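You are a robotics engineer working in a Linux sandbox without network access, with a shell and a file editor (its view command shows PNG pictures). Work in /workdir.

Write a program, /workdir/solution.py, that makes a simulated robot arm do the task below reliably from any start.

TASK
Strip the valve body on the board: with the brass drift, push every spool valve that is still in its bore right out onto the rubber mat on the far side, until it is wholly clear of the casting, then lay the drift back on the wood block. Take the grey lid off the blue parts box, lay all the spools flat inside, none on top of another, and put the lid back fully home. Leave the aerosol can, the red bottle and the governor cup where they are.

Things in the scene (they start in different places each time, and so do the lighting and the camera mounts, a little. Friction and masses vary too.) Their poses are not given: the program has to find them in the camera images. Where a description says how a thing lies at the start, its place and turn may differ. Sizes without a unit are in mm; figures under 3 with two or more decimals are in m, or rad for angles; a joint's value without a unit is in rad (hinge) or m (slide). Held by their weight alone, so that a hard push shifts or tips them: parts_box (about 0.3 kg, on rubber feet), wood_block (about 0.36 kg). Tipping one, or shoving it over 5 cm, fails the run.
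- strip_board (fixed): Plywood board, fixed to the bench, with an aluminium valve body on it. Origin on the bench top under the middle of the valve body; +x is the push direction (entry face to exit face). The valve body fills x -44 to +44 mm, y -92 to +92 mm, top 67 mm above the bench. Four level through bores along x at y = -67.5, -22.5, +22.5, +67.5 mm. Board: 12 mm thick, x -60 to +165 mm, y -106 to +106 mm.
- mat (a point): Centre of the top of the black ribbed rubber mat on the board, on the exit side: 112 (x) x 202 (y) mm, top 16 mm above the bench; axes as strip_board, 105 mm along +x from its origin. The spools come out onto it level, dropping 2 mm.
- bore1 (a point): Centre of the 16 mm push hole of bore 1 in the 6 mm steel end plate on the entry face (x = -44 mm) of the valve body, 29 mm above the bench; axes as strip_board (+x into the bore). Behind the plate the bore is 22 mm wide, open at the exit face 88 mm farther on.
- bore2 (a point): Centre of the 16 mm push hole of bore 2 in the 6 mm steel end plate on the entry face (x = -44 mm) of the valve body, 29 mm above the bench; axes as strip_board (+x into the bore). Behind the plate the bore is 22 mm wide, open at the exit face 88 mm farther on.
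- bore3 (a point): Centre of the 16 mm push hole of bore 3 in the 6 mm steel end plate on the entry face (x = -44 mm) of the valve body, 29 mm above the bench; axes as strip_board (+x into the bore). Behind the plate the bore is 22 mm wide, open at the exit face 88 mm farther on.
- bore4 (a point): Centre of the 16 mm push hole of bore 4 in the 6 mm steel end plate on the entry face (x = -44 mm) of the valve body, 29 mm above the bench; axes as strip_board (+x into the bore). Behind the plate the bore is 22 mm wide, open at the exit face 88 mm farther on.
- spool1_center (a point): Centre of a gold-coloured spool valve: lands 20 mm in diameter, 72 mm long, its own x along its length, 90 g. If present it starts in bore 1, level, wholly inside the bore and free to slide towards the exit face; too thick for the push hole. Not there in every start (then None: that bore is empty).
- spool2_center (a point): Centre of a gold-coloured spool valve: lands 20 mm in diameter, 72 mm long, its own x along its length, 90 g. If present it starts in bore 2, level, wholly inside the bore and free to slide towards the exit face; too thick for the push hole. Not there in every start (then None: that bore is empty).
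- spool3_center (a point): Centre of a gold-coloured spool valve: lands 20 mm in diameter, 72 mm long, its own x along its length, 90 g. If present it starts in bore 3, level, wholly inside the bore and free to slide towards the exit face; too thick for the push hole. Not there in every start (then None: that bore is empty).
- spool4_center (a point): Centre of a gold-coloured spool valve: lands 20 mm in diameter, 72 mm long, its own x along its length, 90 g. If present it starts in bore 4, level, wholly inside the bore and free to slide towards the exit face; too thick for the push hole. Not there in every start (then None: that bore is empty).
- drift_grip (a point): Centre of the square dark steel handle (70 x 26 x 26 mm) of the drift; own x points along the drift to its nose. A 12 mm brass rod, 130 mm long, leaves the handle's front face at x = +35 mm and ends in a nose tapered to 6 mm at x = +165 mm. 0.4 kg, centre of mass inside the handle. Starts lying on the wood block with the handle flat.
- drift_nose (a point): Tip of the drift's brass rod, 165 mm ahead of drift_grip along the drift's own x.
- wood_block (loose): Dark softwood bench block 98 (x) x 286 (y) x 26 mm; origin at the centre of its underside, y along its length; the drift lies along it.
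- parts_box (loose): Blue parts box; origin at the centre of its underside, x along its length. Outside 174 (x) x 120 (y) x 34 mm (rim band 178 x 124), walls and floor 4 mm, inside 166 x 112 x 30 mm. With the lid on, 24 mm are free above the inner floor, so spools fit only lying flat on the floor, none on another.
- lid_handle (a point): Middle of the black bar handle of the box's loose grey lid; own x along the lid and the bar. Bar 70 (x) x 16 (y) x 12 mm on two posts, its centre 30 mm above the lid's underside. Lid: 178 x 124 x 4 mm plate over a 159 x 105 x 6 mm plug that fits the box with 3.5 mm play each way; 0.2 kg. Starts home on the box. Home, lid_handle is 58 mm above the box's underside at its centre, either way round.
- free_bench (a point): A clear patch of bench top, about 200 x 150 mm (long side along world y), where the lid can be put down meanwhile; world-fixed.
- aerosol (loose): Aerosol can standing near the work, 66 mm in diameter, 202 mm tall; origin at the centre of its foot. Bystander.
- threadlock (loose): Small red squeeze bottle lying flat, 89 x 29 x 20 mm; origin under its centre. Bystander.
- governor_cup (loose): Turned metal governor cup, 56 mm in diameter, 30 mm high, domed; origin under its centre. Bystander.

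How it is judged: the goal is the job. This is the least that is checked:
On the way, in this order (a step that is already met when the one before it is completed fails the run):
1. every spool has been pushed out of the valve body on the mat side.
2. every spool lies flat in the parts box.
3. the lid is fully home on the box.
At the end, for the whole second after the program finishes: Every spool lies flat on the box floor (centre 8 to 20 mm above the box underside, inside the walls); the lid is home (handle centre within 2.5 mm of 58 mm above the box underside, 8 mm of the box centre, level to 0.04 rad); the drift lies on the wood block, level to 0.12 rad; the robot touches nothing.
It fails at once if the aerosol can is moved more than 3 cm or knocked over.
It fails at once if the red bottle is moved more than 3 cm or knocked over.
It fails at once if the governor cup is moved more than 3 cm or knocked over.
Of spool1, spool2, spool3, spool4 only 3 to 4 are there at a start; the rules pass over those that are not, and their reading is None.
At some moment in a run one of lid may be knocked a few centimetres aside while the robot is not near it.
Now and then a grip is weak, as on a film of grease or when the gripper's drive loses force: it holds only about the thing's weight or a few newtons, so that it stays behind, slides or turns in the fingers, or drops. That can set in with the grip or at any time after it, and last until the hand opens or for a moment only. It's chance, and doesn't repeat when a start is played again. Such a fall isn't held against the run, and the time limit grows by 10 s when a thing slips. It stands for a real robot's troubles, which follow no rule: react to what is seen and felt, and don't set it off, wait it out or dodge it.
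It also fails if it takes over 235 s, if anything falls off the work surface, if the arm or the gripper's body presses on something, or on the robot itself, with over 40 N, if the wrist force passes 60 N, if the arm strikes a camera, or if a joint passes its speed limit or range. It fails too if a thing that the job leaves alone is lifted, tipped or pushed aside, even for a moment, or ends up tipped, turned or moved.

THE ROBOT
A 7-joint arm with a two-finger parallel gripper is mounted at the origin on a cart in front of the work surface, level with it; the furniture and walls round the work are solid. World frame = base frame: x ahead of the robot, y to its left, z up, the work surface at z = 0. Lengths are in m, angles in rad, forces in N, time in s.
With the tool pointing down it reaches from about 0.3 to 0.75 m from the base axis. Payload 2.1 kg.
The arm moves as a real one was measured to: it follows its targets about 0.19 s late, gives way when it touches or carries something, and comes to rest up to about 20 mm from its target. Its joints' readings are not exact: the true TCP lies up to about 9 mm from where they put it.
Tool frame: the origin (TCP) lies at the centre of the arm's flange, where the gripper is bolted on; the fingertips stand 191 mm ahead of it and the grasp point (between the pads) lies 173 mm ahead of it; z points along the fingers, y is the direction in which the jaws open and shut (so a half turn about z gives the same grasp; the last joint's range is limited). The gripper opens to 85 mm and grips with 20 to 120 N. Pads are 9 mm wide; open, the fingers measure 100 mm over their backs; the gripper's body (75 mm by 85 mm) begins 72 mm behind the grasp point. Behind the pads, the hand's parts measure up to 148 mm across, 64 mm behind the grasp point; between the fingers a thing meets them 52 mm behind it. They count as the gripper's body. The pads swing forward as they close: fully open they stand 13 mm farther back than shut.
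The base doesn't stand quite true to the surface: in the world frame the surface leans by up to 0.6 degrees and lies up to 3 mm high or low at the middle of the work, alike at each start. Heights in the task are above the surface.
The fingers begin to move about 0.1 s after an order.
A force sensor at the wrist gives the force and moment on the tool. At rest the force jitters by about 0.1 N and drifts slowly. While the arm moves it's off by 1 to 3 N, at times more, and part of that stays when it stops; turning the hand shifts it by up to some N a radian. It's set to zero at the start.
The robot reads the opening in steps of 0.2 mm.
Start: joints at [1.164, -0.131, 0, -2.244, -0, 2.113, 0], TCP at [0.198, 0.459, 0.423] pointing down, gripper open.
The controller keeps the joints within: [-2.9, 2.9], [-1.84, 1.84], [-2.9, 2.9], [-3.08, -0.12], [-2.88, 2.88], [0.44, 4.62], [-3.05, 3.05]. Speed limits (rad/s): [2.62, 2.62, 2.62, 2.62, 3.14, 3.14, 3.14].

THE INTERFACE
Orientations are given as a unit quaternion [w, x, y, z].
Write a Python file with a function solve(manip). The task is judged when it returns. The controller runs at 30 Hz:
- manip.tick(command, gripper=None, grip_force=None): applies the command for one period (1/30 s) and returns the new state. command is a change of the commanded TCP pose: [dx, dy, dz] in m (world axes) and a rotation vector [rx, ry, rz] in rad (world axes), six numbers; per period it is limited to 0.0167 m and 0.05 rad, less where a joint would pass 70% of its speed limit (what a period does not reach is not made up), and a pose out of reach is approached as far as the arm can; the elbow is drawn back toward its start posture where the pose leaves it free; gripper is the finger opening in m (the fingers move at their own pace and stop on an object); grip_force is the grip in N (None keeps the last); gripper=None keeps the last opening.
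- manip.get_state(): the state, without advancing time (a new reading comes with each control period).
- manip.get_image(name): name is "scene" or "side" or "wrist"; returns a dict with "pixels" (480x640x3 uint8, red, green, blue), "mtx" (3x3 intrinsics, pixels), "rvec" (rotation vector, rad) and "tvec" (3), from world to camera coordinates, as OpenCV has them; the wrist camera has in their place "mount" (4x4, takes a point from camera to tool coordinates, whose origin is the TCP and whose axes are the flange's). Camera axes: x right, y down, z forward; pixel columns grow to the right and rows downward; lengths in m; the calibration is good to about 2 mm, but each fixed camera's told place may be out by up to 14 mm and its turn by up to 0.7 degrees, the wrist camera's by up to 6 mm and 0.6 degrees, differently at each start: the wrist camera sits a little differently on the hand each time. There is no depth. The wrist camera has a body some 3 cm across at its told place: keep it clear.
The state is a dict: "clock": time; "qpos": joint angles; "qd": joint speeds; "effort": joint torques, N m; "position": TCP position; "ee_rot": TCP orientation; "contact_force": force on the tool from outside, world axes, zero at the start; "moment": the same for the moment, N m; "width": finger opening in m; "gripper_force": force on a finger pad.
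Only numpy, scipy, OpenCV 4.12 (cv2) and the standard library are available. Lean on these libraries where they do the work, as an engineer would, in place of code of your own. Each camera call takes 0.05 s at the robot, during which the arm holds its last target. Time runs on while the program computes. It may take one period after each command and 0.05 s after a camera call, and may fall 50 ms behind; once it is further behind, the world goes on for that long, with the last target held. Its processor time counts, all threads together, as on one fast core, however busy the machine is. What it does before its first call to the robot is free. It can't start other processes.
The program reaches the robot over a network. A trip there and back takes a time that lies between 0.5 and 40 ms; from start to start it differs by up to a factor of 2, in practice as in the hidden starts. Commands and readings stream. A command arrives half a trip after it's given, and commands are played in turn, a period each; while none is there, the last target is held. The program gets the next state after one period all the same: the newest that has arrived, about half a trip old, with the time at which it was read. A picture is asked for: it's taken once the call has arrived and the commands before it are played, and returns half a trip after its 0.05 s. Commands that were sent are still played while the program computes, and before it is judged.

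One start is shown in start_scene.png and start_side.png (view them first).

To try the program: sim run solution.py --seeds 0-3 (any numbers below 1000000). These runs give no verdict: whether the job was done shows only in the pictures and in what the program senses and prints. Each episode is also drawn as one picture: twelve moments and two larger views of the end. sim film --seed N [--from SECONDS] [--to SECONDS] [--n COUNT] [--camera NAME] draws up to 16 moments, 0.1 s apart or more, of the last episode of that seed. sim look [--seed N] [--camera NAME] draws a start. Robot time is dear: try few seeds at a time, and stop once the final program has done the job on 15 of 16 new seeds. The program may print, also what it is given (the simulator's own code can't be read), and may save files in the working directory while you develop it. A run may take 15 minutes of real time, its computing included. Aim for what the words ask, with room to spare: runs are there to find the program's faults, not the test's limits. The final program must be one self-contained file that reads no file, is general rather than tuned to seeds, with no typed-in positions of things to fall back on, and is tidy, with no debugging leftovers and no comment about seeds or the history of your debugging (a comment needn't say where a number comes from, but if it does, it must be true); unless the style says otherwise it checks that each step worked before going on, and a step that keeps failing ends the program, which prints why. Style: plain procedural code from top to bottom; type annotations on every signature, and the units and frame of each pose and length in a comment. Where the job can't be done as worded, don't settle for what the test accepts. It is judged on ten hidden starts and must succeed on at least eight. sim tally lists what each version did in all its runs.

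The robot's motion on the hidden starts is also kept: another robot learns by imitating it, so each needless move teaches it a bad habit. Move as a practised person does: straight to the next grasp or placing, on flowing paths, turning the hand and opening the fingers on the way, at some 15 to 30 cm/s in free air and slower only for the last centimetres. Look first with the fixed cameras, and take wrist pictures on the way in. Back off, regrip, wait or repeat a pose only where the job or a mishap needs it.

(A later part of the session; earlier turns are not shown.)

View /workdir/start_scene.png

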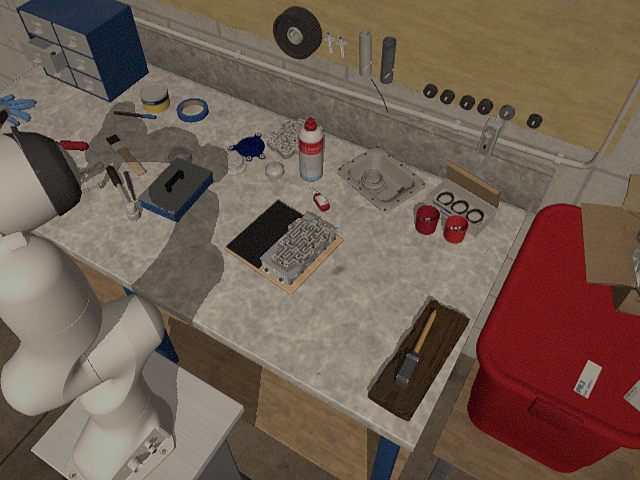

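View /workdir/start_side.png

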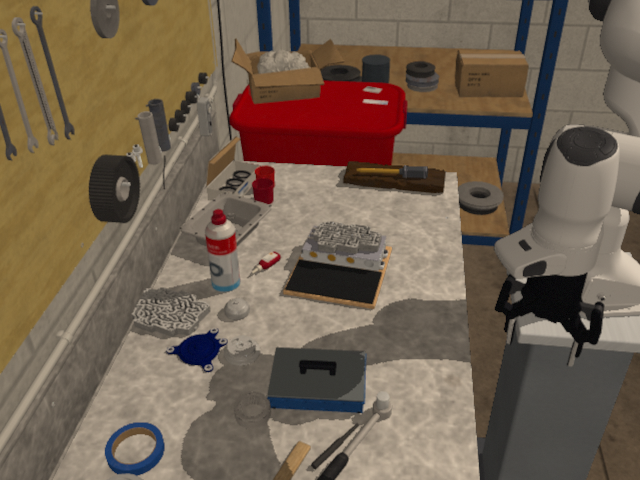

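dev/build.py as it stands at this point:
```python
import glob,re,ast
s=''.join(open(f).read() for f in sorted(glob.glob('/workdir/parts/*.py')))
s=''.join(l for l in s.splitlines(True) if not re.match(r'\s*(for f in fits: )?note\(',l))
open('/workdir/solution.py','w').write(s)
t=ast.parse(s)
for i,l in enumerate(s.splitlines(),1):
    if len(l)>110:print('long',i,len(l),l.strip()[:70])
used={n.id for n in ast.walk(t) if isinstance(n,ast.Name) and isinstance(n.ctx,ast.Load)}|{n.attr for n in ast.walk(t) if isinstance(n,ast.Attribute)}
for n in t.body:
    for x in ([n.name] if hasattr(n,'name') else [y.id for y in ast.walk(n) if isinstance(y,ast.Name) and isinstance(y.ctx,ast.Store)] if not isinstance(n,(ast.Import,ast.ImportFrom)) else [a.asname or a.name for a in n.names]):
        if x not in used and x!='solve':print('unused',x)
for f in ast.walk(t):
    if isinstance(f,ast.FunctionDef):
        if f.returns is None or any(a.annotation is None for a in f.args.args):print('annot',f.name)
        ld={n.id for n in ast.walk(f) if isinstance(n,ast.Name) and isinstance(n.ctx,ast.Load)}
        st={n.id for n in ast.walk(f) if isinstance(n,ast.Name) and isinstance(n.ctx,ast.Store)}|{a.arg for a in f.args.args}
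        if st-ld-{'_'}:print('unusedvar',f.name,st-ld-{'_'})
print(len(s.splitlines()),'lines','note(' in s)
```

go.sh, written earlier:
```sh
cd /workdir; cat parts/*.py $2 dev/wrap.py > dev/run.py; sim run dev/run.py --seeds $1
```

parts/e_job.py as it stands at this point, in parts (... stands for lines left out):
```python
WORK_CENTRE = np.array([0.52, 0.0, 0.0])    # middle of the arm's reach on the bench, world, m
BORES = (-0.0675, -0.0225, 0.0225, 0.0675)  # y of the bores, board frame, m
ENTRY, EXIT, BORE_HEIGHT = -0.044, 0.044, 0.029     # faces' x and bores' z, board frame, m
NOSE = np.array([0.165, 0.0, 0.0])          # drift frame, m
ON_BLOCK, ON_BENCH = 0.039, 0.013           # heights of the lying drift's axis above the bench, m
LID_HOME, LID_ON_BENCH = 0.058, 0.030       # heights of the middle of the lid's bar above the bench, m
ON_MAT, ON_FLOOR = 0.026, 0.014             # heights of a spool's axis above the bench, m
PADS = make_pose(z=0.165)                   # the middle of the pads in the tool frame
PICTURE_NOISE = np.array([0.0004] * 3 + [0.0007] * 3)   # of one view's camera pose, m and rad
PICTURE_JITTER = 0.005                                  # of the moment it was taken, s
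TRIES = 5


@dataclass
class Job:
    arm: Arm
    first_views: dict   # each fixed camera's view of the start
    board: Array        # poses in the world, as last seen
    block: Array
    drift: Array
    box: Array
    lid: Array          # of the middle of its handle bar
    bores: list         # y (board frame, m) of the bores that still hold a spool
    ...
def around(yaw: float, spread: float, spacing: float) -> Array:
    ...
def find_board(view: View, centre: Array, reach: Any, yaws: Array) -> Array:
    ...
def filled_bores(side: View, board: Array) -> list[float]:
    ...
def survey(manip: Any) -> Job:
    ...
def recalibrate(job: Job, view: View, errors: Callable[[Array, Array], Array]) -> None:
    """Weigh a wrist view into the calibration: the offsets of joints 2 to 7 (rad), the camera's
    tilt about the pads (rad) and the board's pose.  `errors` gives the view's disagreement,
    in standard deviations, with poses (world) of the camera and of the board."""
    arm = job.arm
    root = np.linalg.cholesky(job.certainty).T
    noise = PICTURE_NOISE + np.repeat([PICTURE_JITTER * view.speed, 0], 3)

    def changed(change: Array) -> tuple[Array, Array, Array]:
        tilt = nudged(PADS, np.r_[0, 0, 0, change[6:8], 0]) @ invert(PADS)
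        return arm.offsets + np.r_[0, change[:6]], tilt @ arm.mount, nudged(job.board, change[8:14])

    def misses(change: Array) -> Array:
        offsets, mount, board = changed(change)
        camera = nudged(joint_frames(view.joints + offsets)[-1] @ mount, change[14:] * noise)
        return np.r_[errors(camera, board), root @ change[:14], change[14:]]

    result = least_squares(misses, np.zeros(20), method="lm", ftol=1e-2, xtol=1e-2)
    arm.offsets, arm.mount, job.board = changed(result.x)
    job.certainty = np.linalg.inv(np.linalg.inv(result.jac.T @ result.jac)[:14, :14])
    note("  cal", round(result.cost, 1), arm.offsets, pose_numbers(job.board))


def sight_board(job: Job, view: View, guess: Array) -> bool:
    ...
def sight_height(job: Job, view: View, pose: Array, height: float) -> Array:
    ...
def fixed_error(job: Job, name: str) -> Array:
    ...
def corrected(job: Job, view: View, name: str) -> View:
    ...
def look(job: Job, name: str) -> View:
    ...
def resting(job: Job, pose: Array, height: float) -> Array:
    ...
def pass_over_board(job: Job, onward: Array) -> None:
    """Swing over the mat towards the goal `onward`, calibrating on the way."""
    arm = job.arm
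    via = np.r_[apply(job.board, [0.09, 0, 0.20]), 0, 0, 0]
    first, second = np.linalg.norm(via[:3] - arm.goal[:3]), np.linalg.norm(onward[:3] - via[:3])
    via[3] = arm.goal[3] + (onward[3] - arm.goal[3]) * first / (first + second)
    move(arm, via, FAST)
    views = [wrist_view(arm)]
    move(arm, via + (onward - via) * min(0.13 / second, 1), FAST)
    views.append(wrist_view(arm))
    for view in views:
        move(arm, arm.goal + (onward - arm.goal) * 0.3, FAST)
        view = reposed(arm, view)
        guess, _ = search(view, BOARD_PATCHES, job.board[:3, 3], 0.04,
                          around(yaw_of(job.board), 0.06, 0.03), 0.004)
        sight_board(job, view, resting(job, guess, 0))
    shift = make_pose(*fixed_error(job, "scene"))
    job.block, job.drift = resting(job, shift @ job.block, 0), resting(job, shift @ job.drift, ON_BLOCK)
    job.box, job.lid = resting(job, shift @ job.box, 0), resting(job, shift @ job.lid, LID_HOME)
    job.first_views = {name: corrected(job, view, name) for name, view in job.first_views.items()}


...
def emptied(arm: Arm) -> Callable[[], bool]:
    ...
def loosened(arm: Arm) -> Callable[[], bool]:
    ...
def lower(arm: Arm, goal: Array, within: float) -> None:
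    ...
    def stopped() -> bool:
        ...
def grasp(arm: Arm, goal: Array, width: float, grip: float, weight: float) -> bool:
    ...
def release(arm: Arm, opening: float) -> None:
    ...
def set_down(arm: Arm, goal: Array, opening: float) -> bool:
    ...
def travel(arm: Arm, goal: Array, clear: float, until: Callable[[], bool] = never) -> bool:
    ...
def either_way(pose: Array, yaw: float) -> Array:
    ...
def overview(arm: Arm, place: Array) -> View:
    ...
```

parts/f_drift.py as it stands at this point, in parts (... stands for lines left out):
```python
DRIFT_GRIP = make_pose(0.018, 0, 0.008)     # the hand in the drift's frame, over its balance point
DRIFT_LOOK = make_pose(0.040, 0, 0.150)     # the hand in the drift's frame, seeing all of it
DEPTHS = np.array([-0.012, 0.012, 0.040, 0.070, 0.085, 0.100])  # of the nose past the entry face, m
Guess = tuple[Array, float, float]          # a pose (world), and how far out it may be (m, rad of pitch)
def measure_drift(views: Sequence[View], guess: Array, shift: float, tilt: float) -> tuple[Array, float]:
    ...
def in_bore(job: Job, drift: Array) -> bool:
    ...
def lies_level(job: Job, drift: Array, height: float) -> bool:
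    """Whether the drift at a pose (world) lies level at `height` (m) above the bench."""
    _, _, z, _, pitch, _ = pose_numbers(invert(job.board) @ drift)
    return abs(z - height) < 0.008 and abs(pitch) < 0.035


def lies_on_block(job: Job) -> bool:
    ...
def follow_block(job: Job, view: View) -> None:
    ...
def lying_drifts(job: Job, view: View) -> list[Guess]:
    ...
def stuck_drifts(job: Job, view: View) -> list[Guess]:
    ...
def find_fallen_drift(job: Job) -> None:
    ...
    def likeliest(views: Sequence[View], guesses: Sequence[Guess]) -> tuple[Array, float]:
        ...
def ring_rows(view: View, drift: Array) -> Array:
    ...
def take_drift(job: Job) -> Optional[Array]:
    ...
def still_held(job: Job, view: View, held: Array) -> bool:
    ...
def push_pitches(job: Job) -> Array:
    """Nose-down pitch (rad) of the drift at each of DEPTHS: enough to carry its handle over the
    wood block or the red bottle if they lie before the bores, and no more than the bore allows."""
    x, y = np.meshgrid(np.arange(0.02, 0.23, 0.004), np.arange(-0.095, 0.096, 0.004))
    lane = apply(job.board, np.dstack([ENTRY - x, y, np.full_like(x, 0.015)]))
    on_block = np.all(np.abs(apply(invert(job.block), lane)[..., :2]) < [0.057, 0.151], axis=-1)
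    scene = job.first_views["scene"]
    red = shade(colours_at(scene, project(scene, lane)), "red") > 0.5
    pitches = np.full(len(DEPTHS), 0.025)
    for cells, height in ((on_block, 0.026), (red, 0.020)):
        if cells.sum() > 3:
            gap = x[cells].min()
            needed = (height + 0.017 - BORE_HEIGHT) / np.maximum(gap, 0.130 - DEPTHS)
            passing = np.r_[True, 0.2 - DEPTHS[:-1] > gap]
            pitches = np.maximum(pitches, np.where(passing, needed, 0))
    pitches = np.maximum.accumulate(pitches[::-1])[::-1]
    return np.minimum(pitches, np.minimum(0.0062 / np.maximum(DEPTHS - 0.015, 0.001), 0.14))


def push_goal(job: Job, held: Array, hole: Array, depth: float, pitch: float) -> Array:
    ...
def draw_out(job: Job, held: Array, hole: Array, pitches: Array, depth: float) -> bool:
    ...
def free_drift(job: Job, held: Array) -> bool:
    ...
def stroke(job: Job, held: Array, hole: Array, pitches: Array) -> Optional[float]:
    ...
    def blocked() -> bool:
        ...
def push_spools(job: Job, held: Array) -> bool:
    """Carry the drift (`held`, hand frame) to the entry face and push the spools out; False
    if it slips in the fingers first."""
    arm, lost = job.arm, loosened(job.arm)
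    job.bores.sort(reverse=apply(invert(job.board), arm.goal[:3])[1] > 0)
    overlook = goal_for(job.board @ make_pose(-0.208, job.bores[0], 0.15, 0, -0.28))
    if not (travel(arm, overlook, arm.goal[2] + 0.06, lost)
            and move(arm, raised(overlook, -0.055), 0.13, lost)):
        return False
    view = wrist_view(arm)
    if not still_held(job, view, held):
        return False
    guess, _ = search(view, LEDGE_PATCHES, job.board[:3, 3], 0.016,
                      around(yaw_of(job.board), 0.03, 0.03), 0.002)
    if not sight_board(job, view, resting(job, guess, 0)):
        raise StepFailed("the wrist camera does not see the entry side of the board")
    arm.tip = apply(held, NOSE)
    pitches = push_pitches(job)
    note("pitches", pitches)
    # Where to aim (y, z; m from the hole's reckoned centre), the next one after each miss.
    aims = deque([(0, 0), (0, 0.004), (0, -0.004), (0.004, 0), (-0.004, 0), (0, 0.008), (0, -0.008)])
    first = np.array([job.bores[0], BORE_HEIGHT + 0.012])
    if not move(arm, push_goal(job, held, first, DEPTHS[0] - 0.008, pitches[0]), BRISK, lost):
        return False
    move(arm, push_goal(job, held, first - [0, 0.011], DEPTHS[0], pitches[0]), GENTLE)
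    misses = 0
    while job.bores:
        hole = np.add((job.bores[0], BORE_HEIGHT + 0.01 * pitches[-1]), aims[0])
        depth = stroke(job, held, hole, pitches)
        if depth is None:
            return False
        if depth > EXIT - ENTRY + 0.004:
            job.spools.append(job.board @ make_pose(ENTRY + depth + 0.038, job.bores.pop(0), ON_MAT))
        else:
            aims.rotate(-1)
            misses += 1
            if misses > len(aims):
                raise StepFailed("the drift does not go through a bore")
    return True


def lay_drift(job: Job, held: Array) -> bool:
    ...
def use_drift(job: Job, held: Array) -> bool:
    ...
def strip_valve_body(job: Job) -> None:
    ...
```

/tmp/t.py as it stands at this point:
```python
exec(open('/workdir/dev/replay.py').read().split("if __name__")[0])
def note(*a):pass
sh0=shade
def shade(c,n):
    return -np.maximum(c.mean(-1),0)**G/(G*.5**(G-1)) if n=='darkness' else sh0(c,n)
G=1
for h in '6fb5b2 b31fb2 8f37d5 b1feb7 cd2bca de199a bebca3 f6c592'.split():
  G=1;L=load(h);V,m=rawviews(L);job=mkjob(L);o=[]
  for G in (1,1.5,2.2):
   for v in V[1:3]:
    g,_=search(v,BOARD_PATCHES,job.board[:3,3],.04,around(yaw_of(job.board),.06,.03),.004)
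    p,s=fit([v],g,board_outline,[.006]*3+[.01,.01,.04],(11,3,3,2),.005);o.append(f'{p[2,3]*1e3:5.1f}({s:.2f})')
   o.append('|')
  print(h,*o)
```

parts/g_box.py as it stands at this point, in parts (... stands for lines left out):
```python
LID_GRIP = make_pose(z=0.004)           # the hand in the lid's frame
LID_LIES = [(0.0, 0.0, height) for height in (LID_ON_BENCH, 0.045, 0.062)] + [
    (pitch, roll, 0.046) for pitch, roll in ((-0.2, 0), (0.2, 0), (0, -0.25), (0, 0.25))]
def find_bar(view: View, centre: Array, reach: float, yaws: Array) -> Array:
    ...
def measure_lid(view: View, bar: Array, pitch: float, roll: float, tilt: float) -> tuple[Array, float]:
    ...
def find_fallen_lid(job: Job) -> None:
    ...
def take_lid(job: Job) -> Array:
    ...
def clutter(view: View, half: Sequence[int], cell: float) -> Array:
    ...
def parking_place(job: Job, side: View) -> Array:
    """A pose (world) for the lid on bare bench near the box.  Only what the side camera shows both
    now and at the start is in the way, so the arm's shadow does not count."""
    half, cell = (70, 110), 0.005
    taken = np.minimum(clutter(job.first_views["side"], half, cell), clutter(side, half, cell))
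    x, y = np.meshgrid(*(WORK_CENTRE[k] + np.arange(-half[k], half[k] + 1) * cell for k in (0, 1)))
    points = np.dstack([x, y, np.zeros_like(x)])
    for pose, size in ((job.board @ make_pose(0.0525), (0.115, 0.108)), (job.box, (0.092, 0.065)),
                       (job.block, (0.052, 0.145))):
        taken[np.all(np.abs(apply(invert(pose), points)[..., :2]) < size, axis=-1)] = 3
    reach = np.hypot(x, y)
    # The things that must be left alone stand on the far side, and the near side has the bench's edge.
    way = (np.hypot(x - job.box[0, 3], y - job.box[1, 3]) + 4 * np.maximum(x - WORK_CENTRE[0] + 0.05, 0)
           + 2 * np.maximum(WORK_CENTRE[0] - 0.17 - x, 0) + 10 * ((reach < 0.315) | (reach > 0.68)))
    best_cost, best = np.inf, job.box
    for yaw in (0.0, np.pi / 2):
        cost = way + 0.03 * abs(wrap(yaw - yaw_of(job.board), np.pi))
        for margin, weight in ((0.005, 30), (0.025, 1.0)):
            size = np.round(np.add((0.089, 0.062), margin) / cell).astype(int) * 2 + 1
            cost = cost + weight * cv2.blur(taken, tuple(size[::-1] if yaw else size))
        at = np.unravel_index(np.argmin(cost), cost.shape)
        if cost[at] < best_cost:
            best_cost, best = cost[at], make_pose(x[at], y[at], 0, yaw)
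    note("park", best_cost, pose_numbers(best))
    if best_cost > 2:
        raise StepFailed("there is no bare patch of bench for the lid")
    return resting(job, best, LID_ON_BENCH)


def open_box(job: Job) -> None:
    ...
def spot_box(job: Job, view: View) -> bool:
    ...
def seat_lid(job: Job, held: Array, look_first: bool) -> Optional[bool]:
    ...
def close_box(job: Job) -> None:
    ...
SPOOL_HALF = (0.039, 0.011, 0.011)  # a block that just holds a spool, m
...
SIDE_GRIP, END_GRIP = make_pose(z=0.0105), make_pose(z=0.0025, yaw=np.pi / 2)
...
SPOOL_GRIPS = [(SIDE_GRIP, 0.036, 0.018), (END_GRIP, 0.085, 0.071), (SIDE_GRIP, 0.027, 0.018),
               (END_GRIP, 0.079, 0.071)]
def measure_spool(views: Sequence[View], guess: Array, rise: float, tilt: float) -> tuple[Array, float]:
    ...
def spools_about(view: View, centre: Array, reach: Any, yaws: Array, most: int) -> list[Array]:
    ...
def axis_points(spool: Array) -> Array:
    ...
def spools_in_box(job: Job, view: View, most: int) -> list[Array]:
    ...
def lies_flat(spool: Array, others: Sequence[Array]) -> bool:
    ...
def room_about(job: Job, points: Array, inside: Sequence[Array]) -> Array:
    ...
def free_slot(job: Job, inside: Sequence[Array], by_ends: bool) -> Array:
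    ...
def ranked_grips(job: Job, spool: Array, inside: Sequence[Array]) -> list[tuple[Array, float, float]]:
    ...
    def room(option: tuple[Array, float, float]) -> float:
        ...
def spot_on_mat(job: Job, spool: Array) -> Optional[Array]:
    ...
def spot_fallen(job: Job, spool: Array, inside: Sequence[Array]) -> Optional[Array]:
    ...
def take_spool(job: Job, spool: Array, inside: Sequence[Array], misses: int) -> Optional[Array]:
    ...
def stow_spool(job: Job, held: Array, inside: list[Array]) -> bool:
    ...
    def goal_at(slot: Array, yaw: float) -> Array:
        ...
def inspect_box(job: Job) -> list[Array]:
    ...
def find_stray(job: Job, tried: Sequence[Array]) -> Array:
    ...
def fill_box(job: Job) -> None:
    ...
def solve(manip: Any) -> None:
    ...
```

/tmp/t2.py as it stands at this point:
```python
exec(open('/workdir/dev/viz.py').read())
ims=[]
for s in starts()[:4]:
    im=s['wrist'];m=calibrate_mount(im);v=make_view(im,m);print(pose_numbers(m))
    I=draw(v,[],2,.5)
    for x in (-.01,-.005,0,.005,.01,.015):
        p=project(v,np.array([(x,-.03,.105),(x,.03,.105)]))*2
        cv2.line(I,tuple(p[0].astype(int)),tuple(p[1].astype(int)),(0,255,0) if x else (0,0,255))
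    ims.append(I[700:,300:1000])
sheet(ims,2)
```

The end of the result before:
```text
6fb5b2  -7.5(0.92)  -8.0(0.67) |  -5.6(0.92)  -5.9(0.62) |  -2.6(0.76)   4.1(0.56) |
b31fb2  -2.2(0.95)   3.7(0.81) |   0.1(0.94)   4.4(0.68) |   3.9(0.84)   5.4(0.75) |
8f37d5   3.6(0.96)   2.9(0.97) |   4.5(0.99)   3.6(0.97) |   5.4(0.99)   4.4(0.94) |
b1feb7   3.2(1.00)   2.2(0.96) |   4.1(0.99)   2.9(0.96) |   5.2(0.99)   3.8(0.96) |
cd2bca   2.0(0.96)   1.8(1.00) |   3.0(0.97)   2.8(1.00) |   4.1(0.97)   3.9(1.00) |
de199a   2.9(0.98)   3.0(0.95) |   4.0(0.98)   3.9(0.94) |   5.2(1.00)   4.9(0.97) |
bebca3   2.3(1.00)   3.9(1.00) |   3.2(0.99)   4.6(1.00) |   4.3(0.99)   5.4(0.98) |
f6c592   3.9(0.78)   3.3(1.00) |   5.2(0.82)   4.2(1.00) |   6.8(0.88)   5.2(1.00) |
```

```bash
cd /workdir; export OPENBLAS_NUM_THREADS=1; python3 - <<'E'
exec(open('dev/ed.py').read())
ed('e_job.py','''view.speed, 0], 3)
''','''view.speed, 0], 3)
    noise[2] += 0.06 * max(view.speed - BRISK, 0)   # motion blur shrinks dark things: they seem farther
''','''        sight_board(job, view, resting(job, guess, 0))
''','''        if not sight_board(job, view, resting(job, guess, 0)):
            job.board = resting(job, guess, 0)
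''')
ed('f_drift.py','abs(z - height) < 0.008','abs(z - height) < 0.0115')
E
cat > /tmp/t.py <<'E'
exec(open('/workdir/dev/replay.py').read().split("if __name__")[0])
C=[]
def note(*a):
    if a[0]=='  cal':C.append(float(a[1]))
    if a[0]=='sight' and a[1]<.7:print('low',a)
    if a[0]=='sight' and LEDGE:print('   ledge',a[2][:3])
for h in '6fb5b2 b31fb2 8f37d5 b1feb7 cd2bca de199a bebca3 6fe5d1 f6c592 7b06c1'.split():
    L=load(h);V,_=rawviews(L);job=mkjob(L);C.clear();hole=None;k=None
    for i,u in enumerate(V):
        LEDGE=False
        v=reposed(job.arm,u);e=apply(invert(job.board),v.camera[:3,3]);pitch=pose_numbers(u.hand)[4]
        if i in(1,2): g,_=search(v,BOARD_PATCHES,job.board[:3,3],.04,around(yaw_of(job.board),.06,.03),.004);g=resting(job,g,0)
        elif i==4:
            w=reposed(job.arm,V[5]);g=resting(job,w.hand if 0 else hand_in(job.arm,w)@invert(DRIFT_GRIP),ON_BLOCK)
            g,_=search(v,DRIFT_PATCHES,g[:3,3],.02,around(yaw_of(g),.08,.02),.002)
            d,s=measure_drift([v],g,.005,.002);print(h,'drift',round(s,2),(invert(job.board)@d)[2,3].round(4),round(v.speed,2));sight_height(job,v,d,ON_BLOCK);continue
        elif pitch<-.2 and e[0]<0 and e[2]>.29 and k is None: g,_=search(v, LEDGE_PATCHES, job.board[:3, 3], 0.016, around(yaw_of(job.board), 0.03, 0.03), 0.002);g=resting(job,g,0);k=i+1;LEDGE=True
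        elif .1<e[0]<.23 and abs(e[1])<.1 and .03<u.b['width']<.04:g=job.board
        else:continue
        sight_board(job,v,g)
        if LEDGE: hole=apply(invert(job.board)@hand_in(job.arm,reposed(job.arm,V[k])),[.147,0,-.009])
    if k:
      fin=apply(invert(job.board)@hand_in(job.arm,reposed(job.arm,V[k])),[.147,0,-.009])
      print('  ',C,(hole-fin)*1e3,hole*1e3)
E
python3 /tmp/t.py
```

```text
low ('sight', 0.65, array([-0.9481,  5.458 , -5.2506,  1.8145,  2.3294,  1.3476]))
6fb5b2 drift 0.97 0.0448 0.14
b31fb2 drift 0.96 0.0413 0.15
   ledge [ 7.0461  6.3694 -2.8132]
low ('sight', 0.66, array([-0.0508,  0.796 ,  1.7753,  1.0462, -7.7583, -0.6163]))
   [0.5, 2.5, 0.1, 4.7, 1.7, 0.7, 2.3, 2.5] [0.3152 0.3032 0.4524] [-54.5936  70.3456  35.3605]
8f37d5 drift 1.0 0.0392 0.17
   ledge [ 0.813   7.193  -4.5005]
   [0.3, 3.5, 0.0, 2.7, 1.0, 0.1, 0.1] [-0.2426 -0.1969  0.4062] [-56.0498  22.6327  36.0989]
b1feb7 drift 0.97 0.0381 0.16
   ledge [ 1.4839  6.2986 -1.8974]
   [0.6, 3.2, 0.0, 2.2, 1.4, 1.2, 0.4, 1.1] [-0.0244 -0.2617 -0.1805] [-60.5089 -65.5207  34.4715]
cd2bca drift 0.91 0.039 0.16
   ledge [ 3.6044  7.1215 -4.281 ]
   [0.7, 0.9, 0.0, 2.8, 0.5, 0.2, 0.2, 0.5] [-0.4145  0.3403 -0.472 ] [-58.17    70.6248  33.3653]
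de199a drift 1.0 0.0393 0.15
   ledge [ 3.377   6.2339 -2.2638]
   [0.2, 1.2, 0.0, 3.0, 0.5, 0.4, 0.5] [-0.5208 -0.0874  0.6657] [-56.0202  25.8938  33.8327]
bebca3 drift 0.97 0.0388 0.15
   ledge [ 1.3299  7.3522 -2.1462]
   [0.4, 2.2, 0.0, 1.9, 0.8, 0.2, 0.5, 0.5] [-0.8441  0.2345  0.6059] [-56.9095  69.0933  34.1125]
6fe5d1 drift 0.42 0.041 0.15
   ledge [-3.5194  8.0061 -4.001 ]
   [0.6, 1.0, 0.1, 2.9, 1.7, 0.5, 0.5] [-1.5578  0.2932  0.5938] [-53.2385 -66.4331  36.6629]
f6c592 drift 0.94 0.0398 0.15
   ledge [ 1.6118  5.7841 -2.5875]
   [0.4, 1.0, 0.0, 1.6, 0.2, 0.2, 0.3, 0.9] [-0.3771  0.5298  0.0939] [-55.2531  70.5221  36.6756]
7b06c1 drift 0.9 0.0394 0.15
   ledge [ 2.3341  7.5158 -3.8563]
   [0.2, 1.0, 0.0, 2.5, 0.5, 0.2, 0.2, 0.7] [-0.8012  0.1418  0.4368] [-52.6627  67.5146  33.6051]
```

```bash
cd /workdir; export OPENBLAS_NUM_THREADS=1; python3 - <<'E'
exec(open('dev/ed.py').read())
ed('e_job.py','''    arm.offsets, arm.mount, job.board = changed(result.x)
''','''    before = fixed_error(job, "scene")
    arm.offsets, arm.mount, job.board = changed(result.x)
    job.block = make_pose(*fixed_error(job, "scene") - before) @ job.block
''',
'''    job.first_views = {name: corrected(job, view, name) for name, view in job.first_views.items()}
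''','',
'''    arm = job.arm
    via = np.r_''','''    arm, block = job.arm, job.block
    via = np.r_''','resting(job, shift @ job.block, 0)','resting(job, shift @ block, 0)',
"each fixed camera's view of the start","each fixed camera's view of the start, uncorrected")
ed('f_drift.py','scene = job.first_views["scene"]','scene = corrected(job, job.first_views["scene"], "scene")','job.board[:3, 3], 0.016,','job.board[:3, 3], 0.024,')
ed('g_box.py','''    taken = np.minimum(clutter(job.first_views["side"], half''','''    first = corrected(job, job.first_views["side"], "side")
    taken = np.minimum(clutter(first, half''')
E
python3 dev/build.py; bash dev/go.sh 200,204,205,206 | grep -v ' cal \|rings\|in box\| box \|down\|grasp' | cut -c1-160
```

```text
unusedvar pad_outline {'_eye'}
unusedvar ring_outline {'_eye'}
1753 lines False
seed 200: ran (70.96 s, 1.6 s of it while the program computed)
  peaks (forces smoothed over 0.04 s; joint_speed as a share of its limit): {'wrist_N': 18.98, 'joint_speed': 0.43}
  printed:
    0 bores [1.03 1.03 0.88 1.08]
    3.4 sight 0.92 [-8.9661 -5.3733 -7.5664 22.7295  1.3158  4.0588]
    3.6 sight 0.67 [-0.9494  5.544  -5.3934  1.3665  2.3468  1.7311]
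    4.5 drift high 0.8559322033898306 [ 0.5096 -0.3476  0.0437  2.7813  0.0009  0.0004]
    5.0 drift low 0.9745762711864406 [-0.3077  0.0719  0.0448  1.038   0.0008 -0.    ]
    6.4 held 0.9761904761904762 [-0.0174 -0.0001 -0.0077  0.0023 -0.0009 -0.    ]
    8.3 sight 0.94 [ 4.5056  5.5677  0.7349  5.8749  0.2825 -0.1664]
    8.3 pitches [0.0648 0.025  0.025  0.025  0.025  0.025 ]
    11.7 push [0.0675 0.0293] 0.09699981589623373 [-0.1836 -1.2707  2.2067] [-0.0011  0.0021 -0.0013]
    15.7 push [0.0225 0.0293] 0.09731289033274775 [-0.2716 -0.4328  3.2807] [-0.0012  0.0018 -0.0015]
    19.6 push [-0.0225  0.0293] 0.09758670894256198 [-0.294   0.2626  2.7152] [-0.001   0.0012 -0.0016]
    22.4 push [-0.0675  0.0293] 0.0016274251351656305 [ 2.3289 -8.9193 -0.5529] [-0.0028  0.0124  0.0009]
    25.1 push [-0.0675  0.0333] 0.09757028535918734 [ 0.4909 -0.3763  0.804 ] [ 0.      0.0005 -0.0001]
    29.5 laid 0.9895833333333334 [ 0.     -0.001   0.0042 -0.0032  0.0016  0.    ]
    32.5 lid 0.71 [ 0.3266 -0.0727  0.0645 -1.7334 -0.0145  0.0043]
    34.1 park 0.3040042095219529 [0.36   0.245  0.     1.5708 0.     0.    ]
    37.0 stopped [-1.6554 -2.3052 10.2912] 0.007396615363727502
    39.1 sight 0.91 [-0.228  -2.1944 -0.2028  5.2329 -4.7769  2.4497]
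    39.1 spool 0.86 [ 0.0894 -0.0687  0.0261 -0.0032 -0.0017  0.0018]
    44.9 sight 0.92 [ 0.5366  0.21    0.8075  2.8492 -5.3224  3.0848]
    44.9 spool 1.0 [ 0.0899 -0.0205  0.0261  0.0419  0.      0.0012]
    50.9 sight 0.9 [-0.2473  0.3181  0.9161  2.4581 -4.0187 -0.8239]
    50.9 spool 1.0 [0.0895 0.025  0.0259 0.0489 0.0011 0.0012]
    56.9 sight 0.82 [-0.1304  0.2746  1.4615  2.1635 -4.1565 -2.8952]
    56.9 spool 1.0 [0.0897 0.0705 0.0258 0.0543 0.0022 0.0017]
    61.0 stopped [-0.9511 -0.8058  2.8767] 0.00620547757333401
    63.3 lid 0.79 [ 0.2964  0.1147  0.0307  2.9748  0.0027 -0.0044]
    67.1 lid in hand 0.92 [ 0.0002  0.     -0.0056  3.1416 -0.0007  0.    ] [ 0.      0.     -0.0042 -3.14   -0.0007  0.0012]
    69.5 home 0.83 [ 0.9472  1.2434  6.4033 -0.9559]
    done: 4 spools boxed, lid home, drift on its block
    log 6fb5b2
seed 204: ran (66.44 s, 1.49 s of it while the program computed)
  peaks (forces smoothed over 0.04 s; joint_speed as a share of its limit): {'wrist_N': 16.72, 'joint_speed': 0.51}
  printed:
    0 bores [ 0.65 -0.05  0.95  0.98]
    3.5 sight 1.0 [  8.45    -7.7025   4.1514  49.2228   2.3159 -16.4545]
    3.8 sight 0.8 [-0.0589  3.8463  0.3347  0.0123 -2.6294 -0.2154]
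    4.9 drift high 0.8813559322033898 [ 0.496  -0.3076  0.0386 -1.6238  0.0001  0.0021]
    5.4 drift low 0.8898305084745762 [-0.3775  0.0478  0.0388  3.1286  0.      0.    ]
    6.7 held 0.9418604651162791 [-0.0181  0.0001 -0.0096 -0.0098  0.0001  0.    ]
    10.5 sight 0.92 [-1.4489  6.9041 -2.0014  2.634   0.2449  0.8094]
    10.5 pitches [0.0769 0.0769 0.0769 0.0769 0.0769 0.0729]
    13.8 push [0.0675 0.0297] 0.09754626536229083 [ 0.0541 -0.0267 -0.1556] [ 0.0014  0.0013 -0.0011]
    17.8 push [0.0225 0.0297] 0.09752431204382055 [ 0.1144 -0.5101  0.0396] [ 0.0005  0.0014 -0.0014]
    22.1 push [-0.0675  0.0297] 0.09752935488755639 [-0.7965  0.0254  0.0563] [ 0.0009  0.0016 -0.0019]
    26.8 laid 1.0 [-0.0005 -0.0019  0.0009 -0.0046 -0.003   0.    ]
    29.8 lid 0.96 [ 0.2801  0.019   0.0626 -1.7981 -0.0102  0.0018]
    31.4 park 0.26047974822746167 [0.355  0.185  0.     1.5708 0.     0.    ]
    36.3 sight 0.93 [-2.4965 -0.0541 -0.0035 -0.8123 -5.112   4.0488]
    36.3 spool 0.64 [ 0.0915 -0.0663  0.026  -0.0073  0.0023  0.0006]
    41.5 sight 0.95 [ 0.837  -1.1617 -0.3978 -0.731  -4.2352 -2.7215]
    41.5 spool 1.0 [ 0.0927  0.0237  0.026  -0.007   0.0038  0.0001]
    46.9 sight 0.96 [-0.426  -0.6097 -0.9045  1.2763 -4.488  -4.5051]
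    46.9 spool 1.0 [ 0.0916  0.0691  0.0258 -0.0149  0.0043  0.0003]
    53.1 lid 0.88 [ 0.1712  0.2362  0.0308 -3.0824  0.0002 -0.0024]
    the lid slipped; looking for it
    58.0 lid 0.89 [ 0.1718  0.234   0.0314 -3.0801 -0.006  -0.0033]
    62.8 lid in hand 0.83 [ 0.      0.     -0.0053 -3.1416 -0.0008  0.    ] [ 0.0009  0.0002 -0.0057 -3.1392 -0.0019  0.    ]
    65.0 home 0.94 [ 1.5172  0.0321  0.2355 -0.2801]
    done: 3 spools boxed, lid home, drift on its block
    log 6e067e
seed 205: ran (60.95 s, 1.12 s of it while the program computed)
  peaks (forces smoothed over 0.04 s; joint_speed as a share of its limit): {'wrist_N': 14.18, 'joint_speed': 0.39}
  printed:
    0 bores [ 0.76  0.8   0.88 -0.07]
    3.7 sight 0.92 [-12.4794  -9.2397   2.2347 -29.0096   0.6304  -6.707 ]
    3.9 sight 1.0 [-0.645   5.206   1.1517  3.7694 -0.3069 -0.3594]
    4.8 drift high 0.864406779661017 [ 0.4873 -0.3238  0.0393 -2.7908  0.0009  0.    ]
    5.4 drift low 0.940677966101695 [-0.2811  0.0785  0.04    2.0416 -0.0005 -0.    ]
    6.7 held 0.8658536585365854 [-0.0187  0.0002 -0.01   -0.0032 -0.0003  0.    ]
    9.5 sight 0.94 [ 1.6283  6.309  -3.0497 -0.797  -0.2012  0.1622]
    9.5 pitches [0.1   0.1   0.1   0.1   0.025 0.025]
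    12.9 push [0.0225 0.0293] 0.09707442871459172 [ 0.4739 -0.4746 -0.5008] [0.0003 0.0007 0.0002]
    16.8 push [-0.0225  0.0293] 0.09751487276966256 [-0.5583 -0.9618  0.399 ] [0.0005 0.001  0.0002]
    20.7 push [-0.0675  0.0293] 0.09721849900298868 [-0.9353 -0.8613  0.6417] [ 0.0004  0.0013 -0.0001]
    25.6 laid 0.8645833333333334 [ 0.0008 -0.0016  0.002  -0.0045 -0.0002  0.    ]
    28.3 lid 0.93 [ 0.3068  0.1028  0.0625 -1.193  -0.0151  0.008 ]
    29.9 park 0.2363051141917922 [0.36   0.14   0.     1.5708 0.     0.    ]
    35.4 sight 0.89 [-0.7386 -0.471   0.1819  0.621  -5.7998 -1.4357]
    35.4 spool 0.87 [ 0.0903 -0.0656  0.0259  0.0395  0.0003 -0.    ]
    41.1 sight 0.93 [-1.1069  1.1049  0.28   -1.0125 -4.7907  0.9306]
    41.1 spool 0.76 [ 0.093  -0.0196  0.026   0.0354  0.0028  0.0002]
    46.9 sight 0.94 [-0.6782  0.7587 -0.1483 -0.7577 -5.0348 -2.8397]
    46.9 spool 0.88 [0.094  0.0255 0.0259 0.0401 0.0046 0.0005]
    53.2 lid 0.87 [ 0.1937  0.2275  0.0297 -2.8075  0.0043  0.0107]
    57.3 lid in hand 0.87 [ 0.      0.     -0.0056 -3.1416 -0.0005  0.    ] [ 0.0014 -0.0001 -0.0053 -3.1401 -0.0011  0.0011]
    59.5 home 0.88 [0.3185 0.4142 3.6101 1.1968]
    done: 3 spools boxed, lid home, drift on its block
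    log 23882d
seed 206: ran (59.43 s, 1.24 s of it while the program computed)
  peaks (forces smoothed over 0.04 s; joint_speed as a share of its limit): {'wrist_N': 18.94, 'joint_speed': 0.4}
  printed:
    0 bores [ 0.64  0.6  -0.07  0.62]
    3.7 sight 0.76 [ -1.6218 -19.1427   2.63    12.9387  -4.7757  -6.0956]
    3.9 sight 0.54 [-2.836   5.969  -2.4928  2.4566  0.2204  2.6309]
    4.9 drift high 0.8813559322033898 [ 0.4993 -0.3547  0.038   0.7748 -0.0001 -0.    ]
    5.4 drift low 0.847457627118644 [-0.3579  0.0799  0.0369 -0.7191  0.001   0.    ]
    6.7 held 1.0 [-0.0137  0.0003 -0.0069 -0.0036 -0.0042  0.    ]
    8.3 sight 0.94 [10.0229 11.9911 -2.1572 27.9133 -0.1271  0.5097]
    8.3 pitches [0.0625 0.025  0.025  0.025  0.025  0.025 ]
    11.7 push [0.0675 0.0293] 0.09662689819507707 [-1.8803 -1.2982  5.8704] [-0.001   0.0028 -0.0018]
    15.9 push [-0.0225  0.0293] 0.09779035984575689 [-1.0792 -0.9581  2.4169] [-0.0009  0.0003 -0.0006]
    19.7 push [-0.0675  0.0293] 0.09706539813251887 [-0.3247 -0.4398  0.6278] [-0.0005  0.0001  0.0001]
    24.5 laid 0.8297872340425532 [ 0.0005 -0.0005  0.0038 -0.0009 -0.0101 -0.    ]
    27.4 lid 0.78 [ 0.2993  0.0649  0.0615 -1.498   0.002   0.0188]
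    29.0 park 0.20607394274778532 [0.38   0.235  0.     1.5708 0.     0.    ]
    31.9 stopped [-0.6832 -3.0048  9.9559] 0.008247835334718581
    34.2 sight 0.81 [ 1.9387 -1.7117 -1.4772  8.4991 -2.41   -0.5505]
    34.2 spool 0.98 [ 0.0901 -0.0686  0.0257  0.0288  0.0026  0.0177]
    39.8 sight 0.74 [-0.477   0.8561 -0.5065  4.4049 -5.7362  4.5836]
    39.8 spool 1.0 [ 0.0895 -0.0223  0.0257  0.0245  0.0059  0.0161]
    45.5 sight 0.77 [ 1.2046  0.0961  0.3187  1.6513 -4.2378  0.4695]
    45.5 spool 0.8 [0.0891 0.0695 0.026  0.0619 0.0067 0.0156]
    51.6 lid 0.81 [ 0.2089  0.205   0.0325 -3.04   -0.0025 -0.0013]
    55.6 lid in hand 0.74 [-0.      0.     -0.0056 -3.1416 -0.0015  0.    ] [-0.0006  0.0003 -0.0043 -3.1395 -0.0007 -0.001 ]
    58.0 home 0.91 [ 0.7607  0.6764  2.0222 -0.0758]
    done: 3 spools boxed, lid home, drift on its block
    log 43f4da
seed 200 drawn, picture: /workdir/pics/film_36_200.png
seed 204 drawn, picture: /workdir/pics/film_36_204.png
seed 205 drawn, picture: /workdir/pics/film_36_205.png
seed 206 drawn, picture: /workdir/pics/film_36_206.png
4 run
```

```bash
cd /workdir; export OPENBLAS_NUM_THREADS=1; cat > /tmp/t.py <<'E'
exec(open('/workdir/dev/replay.py').read().split("if __name__")[0])
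C=[]
def note(*a):
    if a[0]=='  cal':C.append(float(a[1]))
PICTURE_JITTER=.001
for h in sys.argv[1:]:
  L=load(h);V,_=rawviews(L);J=[v.joints.copy() for v in V]
  B=[n for n in L['notes'] if n[0]=='box' and n[1]>.6]
  for lag in (-.008,0,.008,.016,.024):
    for v,j in zip(V,J):v.joints=j-lag*v.a['qd']
    job=mkjob(L);C.clear();hole=None;k=None;bz=[]
    for i,u in enumerate(V):
        LEDGE=False
        v=reposed(job.arm,u);e=apply(invert(job.board),v.camera[:3,3]);pitch=pose_numbers(u.hand)[4]
        eb=np.linalg.norm(v.camera[:2,3]-B[0][2][:2])
        if i in(1,2): g,_=search(v,BOARD_PATCHES,job.board[:3,3],.04,around(yaw_of(job.board),.06,.03),.004);g=resting(job,g,0)
        elif i==4:
            w=reposed(job.arm,V[5]);g=resting(job,hand_in(job.arm,w)@invert(DRIFT_GRIP),ON_BLOCK)
            g,_=search(v,DRIFT_PATCHES,g[:3,3],.02,around(yaw_of(g),.08,.02),.002)
            d,s=measure_drift([v],g,.005,.002);sight_height(job,v,d,ON_BLOCK);continue
        elif pitch<-.2 and e[0]<0 and e[2]>.29 and k is None: g,_=search(v, LEDGE_PATCHES, job.board[:3, 3], 0.024, around(yaw_of(job.board), 0.03, 0.03), 0.002);g=resting(job,g,0);k=i+1;LEDGE=True;sp=u.speed
        elif .1<e[0]<.23 and abs(e[1])<.1 and .03<u.b['width']<.04:g=job.board
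        elif eb<.1 and .015<u.b['width']<.03:
            if not bz:job.box=make_pose(*B[0][2])
            spot_box(job,v);bz.append(1);continue
        else:continue
        sight_board(job,v,g)
        if LEDGE: hole=apply(invert(job.board)@hand_in(job.arm,reposed(job.arm,V[k])),[.147,0,-.009])
    fin=apply(invert(job.board)@hand_in(job.arm,reposed(job.arm,V[k])),[.147,0,-.009])
    print(h,lag,round(sum(C),1),C,hole*1e3,(hole-fin)*1e3,round(sp,2))
E
python3 /tmp/t.py 6fb5b2 43f4da > /tmp/a & python3 /tmp/t.py b31fb2 cd2bca >/tmp/b & python3 /tmp/t.py 6e067e 23882d > /tmp/c; wait; cat /tmp/a /tmp/b /tmp/c
cat > /tmp/t2.py <<'E'
exec(open('/workdir/dev/viz.py').read())
ims=[]
for h,ts in (('6fb5b2',(8.3,32.5,69.5)),('43f4da',(3.0,8.3,27.4))):
    V=wviews(load(h))
    for t in ts:
        v=min(V,key=lambda v:abs(v.t-t));print(v.speed);ims.append(draw(v,[],1))
sheet(ims,3)
E
python3 /tmp/t2.py
```

View /workdir/pics/m.png

```text
6fb5b2 -0.008 32.9 [0.5, 5.1, 0.9, 4.8, 4.6, 5.8, 4.4, 5.3, 1.5] [-58.7281  69.7499  34.3261] [ 0.7649 -0.2003  1.1759] 0.08
6fb5b2 0 19.6 [0.4, 4.0, 1.2, 2.1, 2.5, 3.4, 2.4, 2.9, 0.7] [-58.8581  69.3508  33.7192] [ 0.3833 -0.2142  0.9396] 0.08
6fb5b2 0.008 13.1 [0.4, 3.1, 1.5, 0.8, 1.6, 2.2, 1.5, 1.8, 0.2] [-58.98    68.9831  33.109 ] [-0.0366 -0.2115  0.7029] 0.08
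6fb5b2 0.016 12.7 [0.4, 2.4, 1.8, 1.0, 1.9, 2.2, 1.4, 1.6, 0.0] [-59.0899  68.5956  32.5314] [-0.45   -0.2227  0.4519] 0.08
6fb5b2 0.024 18.6 [0.4, 1.8, 2.1, 2.6, 3.5, 3.3, 2.2, 2.5, 0.2] [-59.2017  68.2531  31.9149] [-0.8496 -0.184   0.1435] 0.08
43f4da -0.008 76.6 [0.3, 0.2, 35.5, 14.3, 2.6, 17.3, 1.6, 3.4, 0.1, 1.3] [-66.6595  70.4148  27.8892] [0.7987 1.639  1.2395] 0.07
43f4da 0 42.0 [0.3, 0.1, 20.5, 6.6, 1.6, 8.9, 1.3, 2.0, 0.1, 0.6] [-66.641   70.3099  26.9523] [0.5291 1.4574 0.9476] 0.07
43f4da 0.008 23.5 [0.3, 5.8, 0.0, 6.4, 2.5, 1.7, 3.6, 1.1, 1.7, 0.2, 0.2] [-66.4543  70.2466  25.826 ] [0.3194 1.1085 0.5379] 0.07
43f4da 0.016 8.9 [0.3, 0.0, 4.0, 0.5, 1.1, 0.7, 0.5, 1.7, 0.1, 0.0] [-66.6504  70.1199  25.0404] [-0.0914  0.9897  0.309 ] 0.07
43f4da 0.024 10.0 [0.3, 0.0, 2.6, 1.9, 1.4, 0.9, 0.2, 2.5, 0.1, 0.1] [-66.6575  70.0401  24.0825] [-0.4422  0.7366 -0.0776] 0.07
b31fb2 -0.008 49.1 [0.6, 6.3, 0.2, 5.3, 6.9, 4.5, 2.3, 0.6, 8.5, 0.6, 8.2, 0.3, 2.9, 1.9] [-54.5346  71.2795  36.3488] [0.8621 0.8207 1.1716] 0.09
b31fb2 0 31.3 [0.5, 5.0, 0.4, 2.9, 3.4, 3.3, 1.3, 0.5, 5.6, 0.5, 5.0, 0.3, 1.6, 0.5, 0.5] [-54.6695  70.6157  35.4964] [0.5695 0.8711 0.7576] 0.09
b31fb2 0.008 19.9 [0.5, 4.0, 0.6, 2.2, 1.2, 1.5, 0.7, 0.5, 3.8, 0.6, 2.9, 0.2, 0.7, 0.4, 0.1] [-54.8113  69.9703  34.6653] [0.235  0.9163 0.3342] 0.09
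b31fb2 0.016 16.0 [0.5, 3.2, 0.8, 3.2, 0.4, 0.5, 0.7, 0.6, 2.8, 0.6, 1.9, 0.2, 0.1, 0.4, 0.1] [-54.9731  69.3511  33.82  ] [-0.169   0.9419 -0.1124] 0.09
b31fb2 0.024 18.6 [0.4, 2.6, 1.1, 5.8, 1.0, 0.0, 1.1, 0.6, 2.8, 0.4, 1.6, 0.2, 0.0, 0.5, 0.5] [-55.1065  68.7096  33.0293] [-0.5475  0.9299 -0.5244] 0.09
cd2bca -0.008 21.7 [0.7, 2.7, 0.0, 8.1, 5.4, 0.3, 1.9, 0.5, 0.8, 0.3, 1.0, 0.0, 0.0] [-58.9609  70.589   34.0018] [ 0.6284  0.2113 -0.1295] 0.1
cd2bca 0 8.4 [0.7, 2.1, 0.0, 2.3, 1.2, 0.1, 0.4, 0.2, 0.3, 0.1, 0.9, 0.0, 0.1] [-58.4111  70.8141  33.1747] [-0.223   0.653  -0.5184] 0.1
cd2bca 0.008 17.0 [0.6, 1.6, 0.1, 5.3, 3.8, 0.0, 1.8, 0.0, 1.4, 0.1, 2.0, 0.0, 0.3] [-57.8839  71.0349  32.3574] [-1.1058  1.0216 -0.9585] 0.1
cd2bca 0.016 47.7 [0.6, 1.2, 0.3, 17.1, 13.0, 0.0, 6.3, 0.0, 4.0, 0.0, 4.4, 0.0, 0.8] [-57.4112  71.2526  31.535 ] [-2.0746  1.3029 -1.4561] 0.1
cd2bca 0.024 101.2 [0.6, 0.8, 0.6, 37.8, 29.6, 0.1, 14.1, 0.1, 8.4, 0.0, 7.7, 0.0, 1.4] [-56.9864  71.5043  30.6009] [-3.1282  1.5556 -2.0391] 0.1
6e067e -0.008 10.5 [0.7, 4.4, 0.0, 1.2, 1.3, 0.8, 0.4, 0.2, 0.9, 0.2, 0.4] [-57.5607  71.584   34.6378] [-0.7485  0.5223  0.0618] 0.09
6e067e 0 11.9 [0.7, 2.5, 0.0, 3.0, 1.7, 0.4, 2.2, 0.3, 0.9, 0.2, 0.0] [-57.6315  71.5087  34.2417] [-0.8302  0.7543 -0.2852] 0.09
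6e067e 0.008 20.3 [0.7, 1.4, 0.1, 6.0, 2.8, 0.2, 6.7, 0.4, 1.7, 0.2, 0.1] [-57.6863  71.4355  33.8324] [-0.9247  0.9839 -0.6486] 0.09
6e067e 0.016 35.4 [0.7, 0.9, 0.2, 10.3, 4.5, 0.0, 13.8, 0.5, 3.4, 0.3, 0.8] [-57.7389  71.377   33.4153] [-0.9873  1.2047 -1.0318] 0.09
6e067e 0.024 57.0 [0.7, 1.2, 0.3, 15.8, 6.9, 0.0, 23.6, 0.5, 5.8, 0.3, 1.9] [-57.7687  71.2832  33.0793] [-1.0988  1.3817 -1.386 ] 0.09
23882d -0.008 25.5 [0.3, 8.4, 0.1, 0.3, 0.6, 0.7, 7.5, 0.9, 4.3, 0.6, 1.8] [-58.1103  26.0476  35.4191] [-0.3431  0.2162  1.2261] 0.08
23882d 0 14.1 [0.2, 5.3, 0.1, 0.6, 0.4, 0.6, 3.1, 0.8, 1.8, 0.4, 0.8] [-58.3758  25.8426  34.5451] [-0.4864  0.4833  0.8554] 0.08
23882d 0.008 9.8 [0.3, 2.8, 0.3, 2.2, 0.9, 0.5, 0.8, 0.8, 0.6, 0.4, 0.2] [-58.7744  25.6413  33.6208] [-0.6874  0.7592  0.4821] 0.08
23882d 0.016 12.2 [0.2, 1.4, 0.4, 5.3, 2.0, 0.4, 0.7, 0.7, 0.8, 0.3, 0.0] [-59.09    25.4542  32.7612] [-0.896   1.0143  0.086 ] 0.08
23882d 0.024 21.2 [0.2, 0.8, 0.5, 9.2, 4.0, 0.2, 2.9, 0.6, 2.2, 0.3, 0.3] [-59.5409  25.2566  31.9063] [-1.1994  1.2567 -0.3108] 0.08
0.08095512574745421
0.12715908165815354
0.08785001340443988
0.2693115609333969
0.06885158491461449
0.12518690337715604
```

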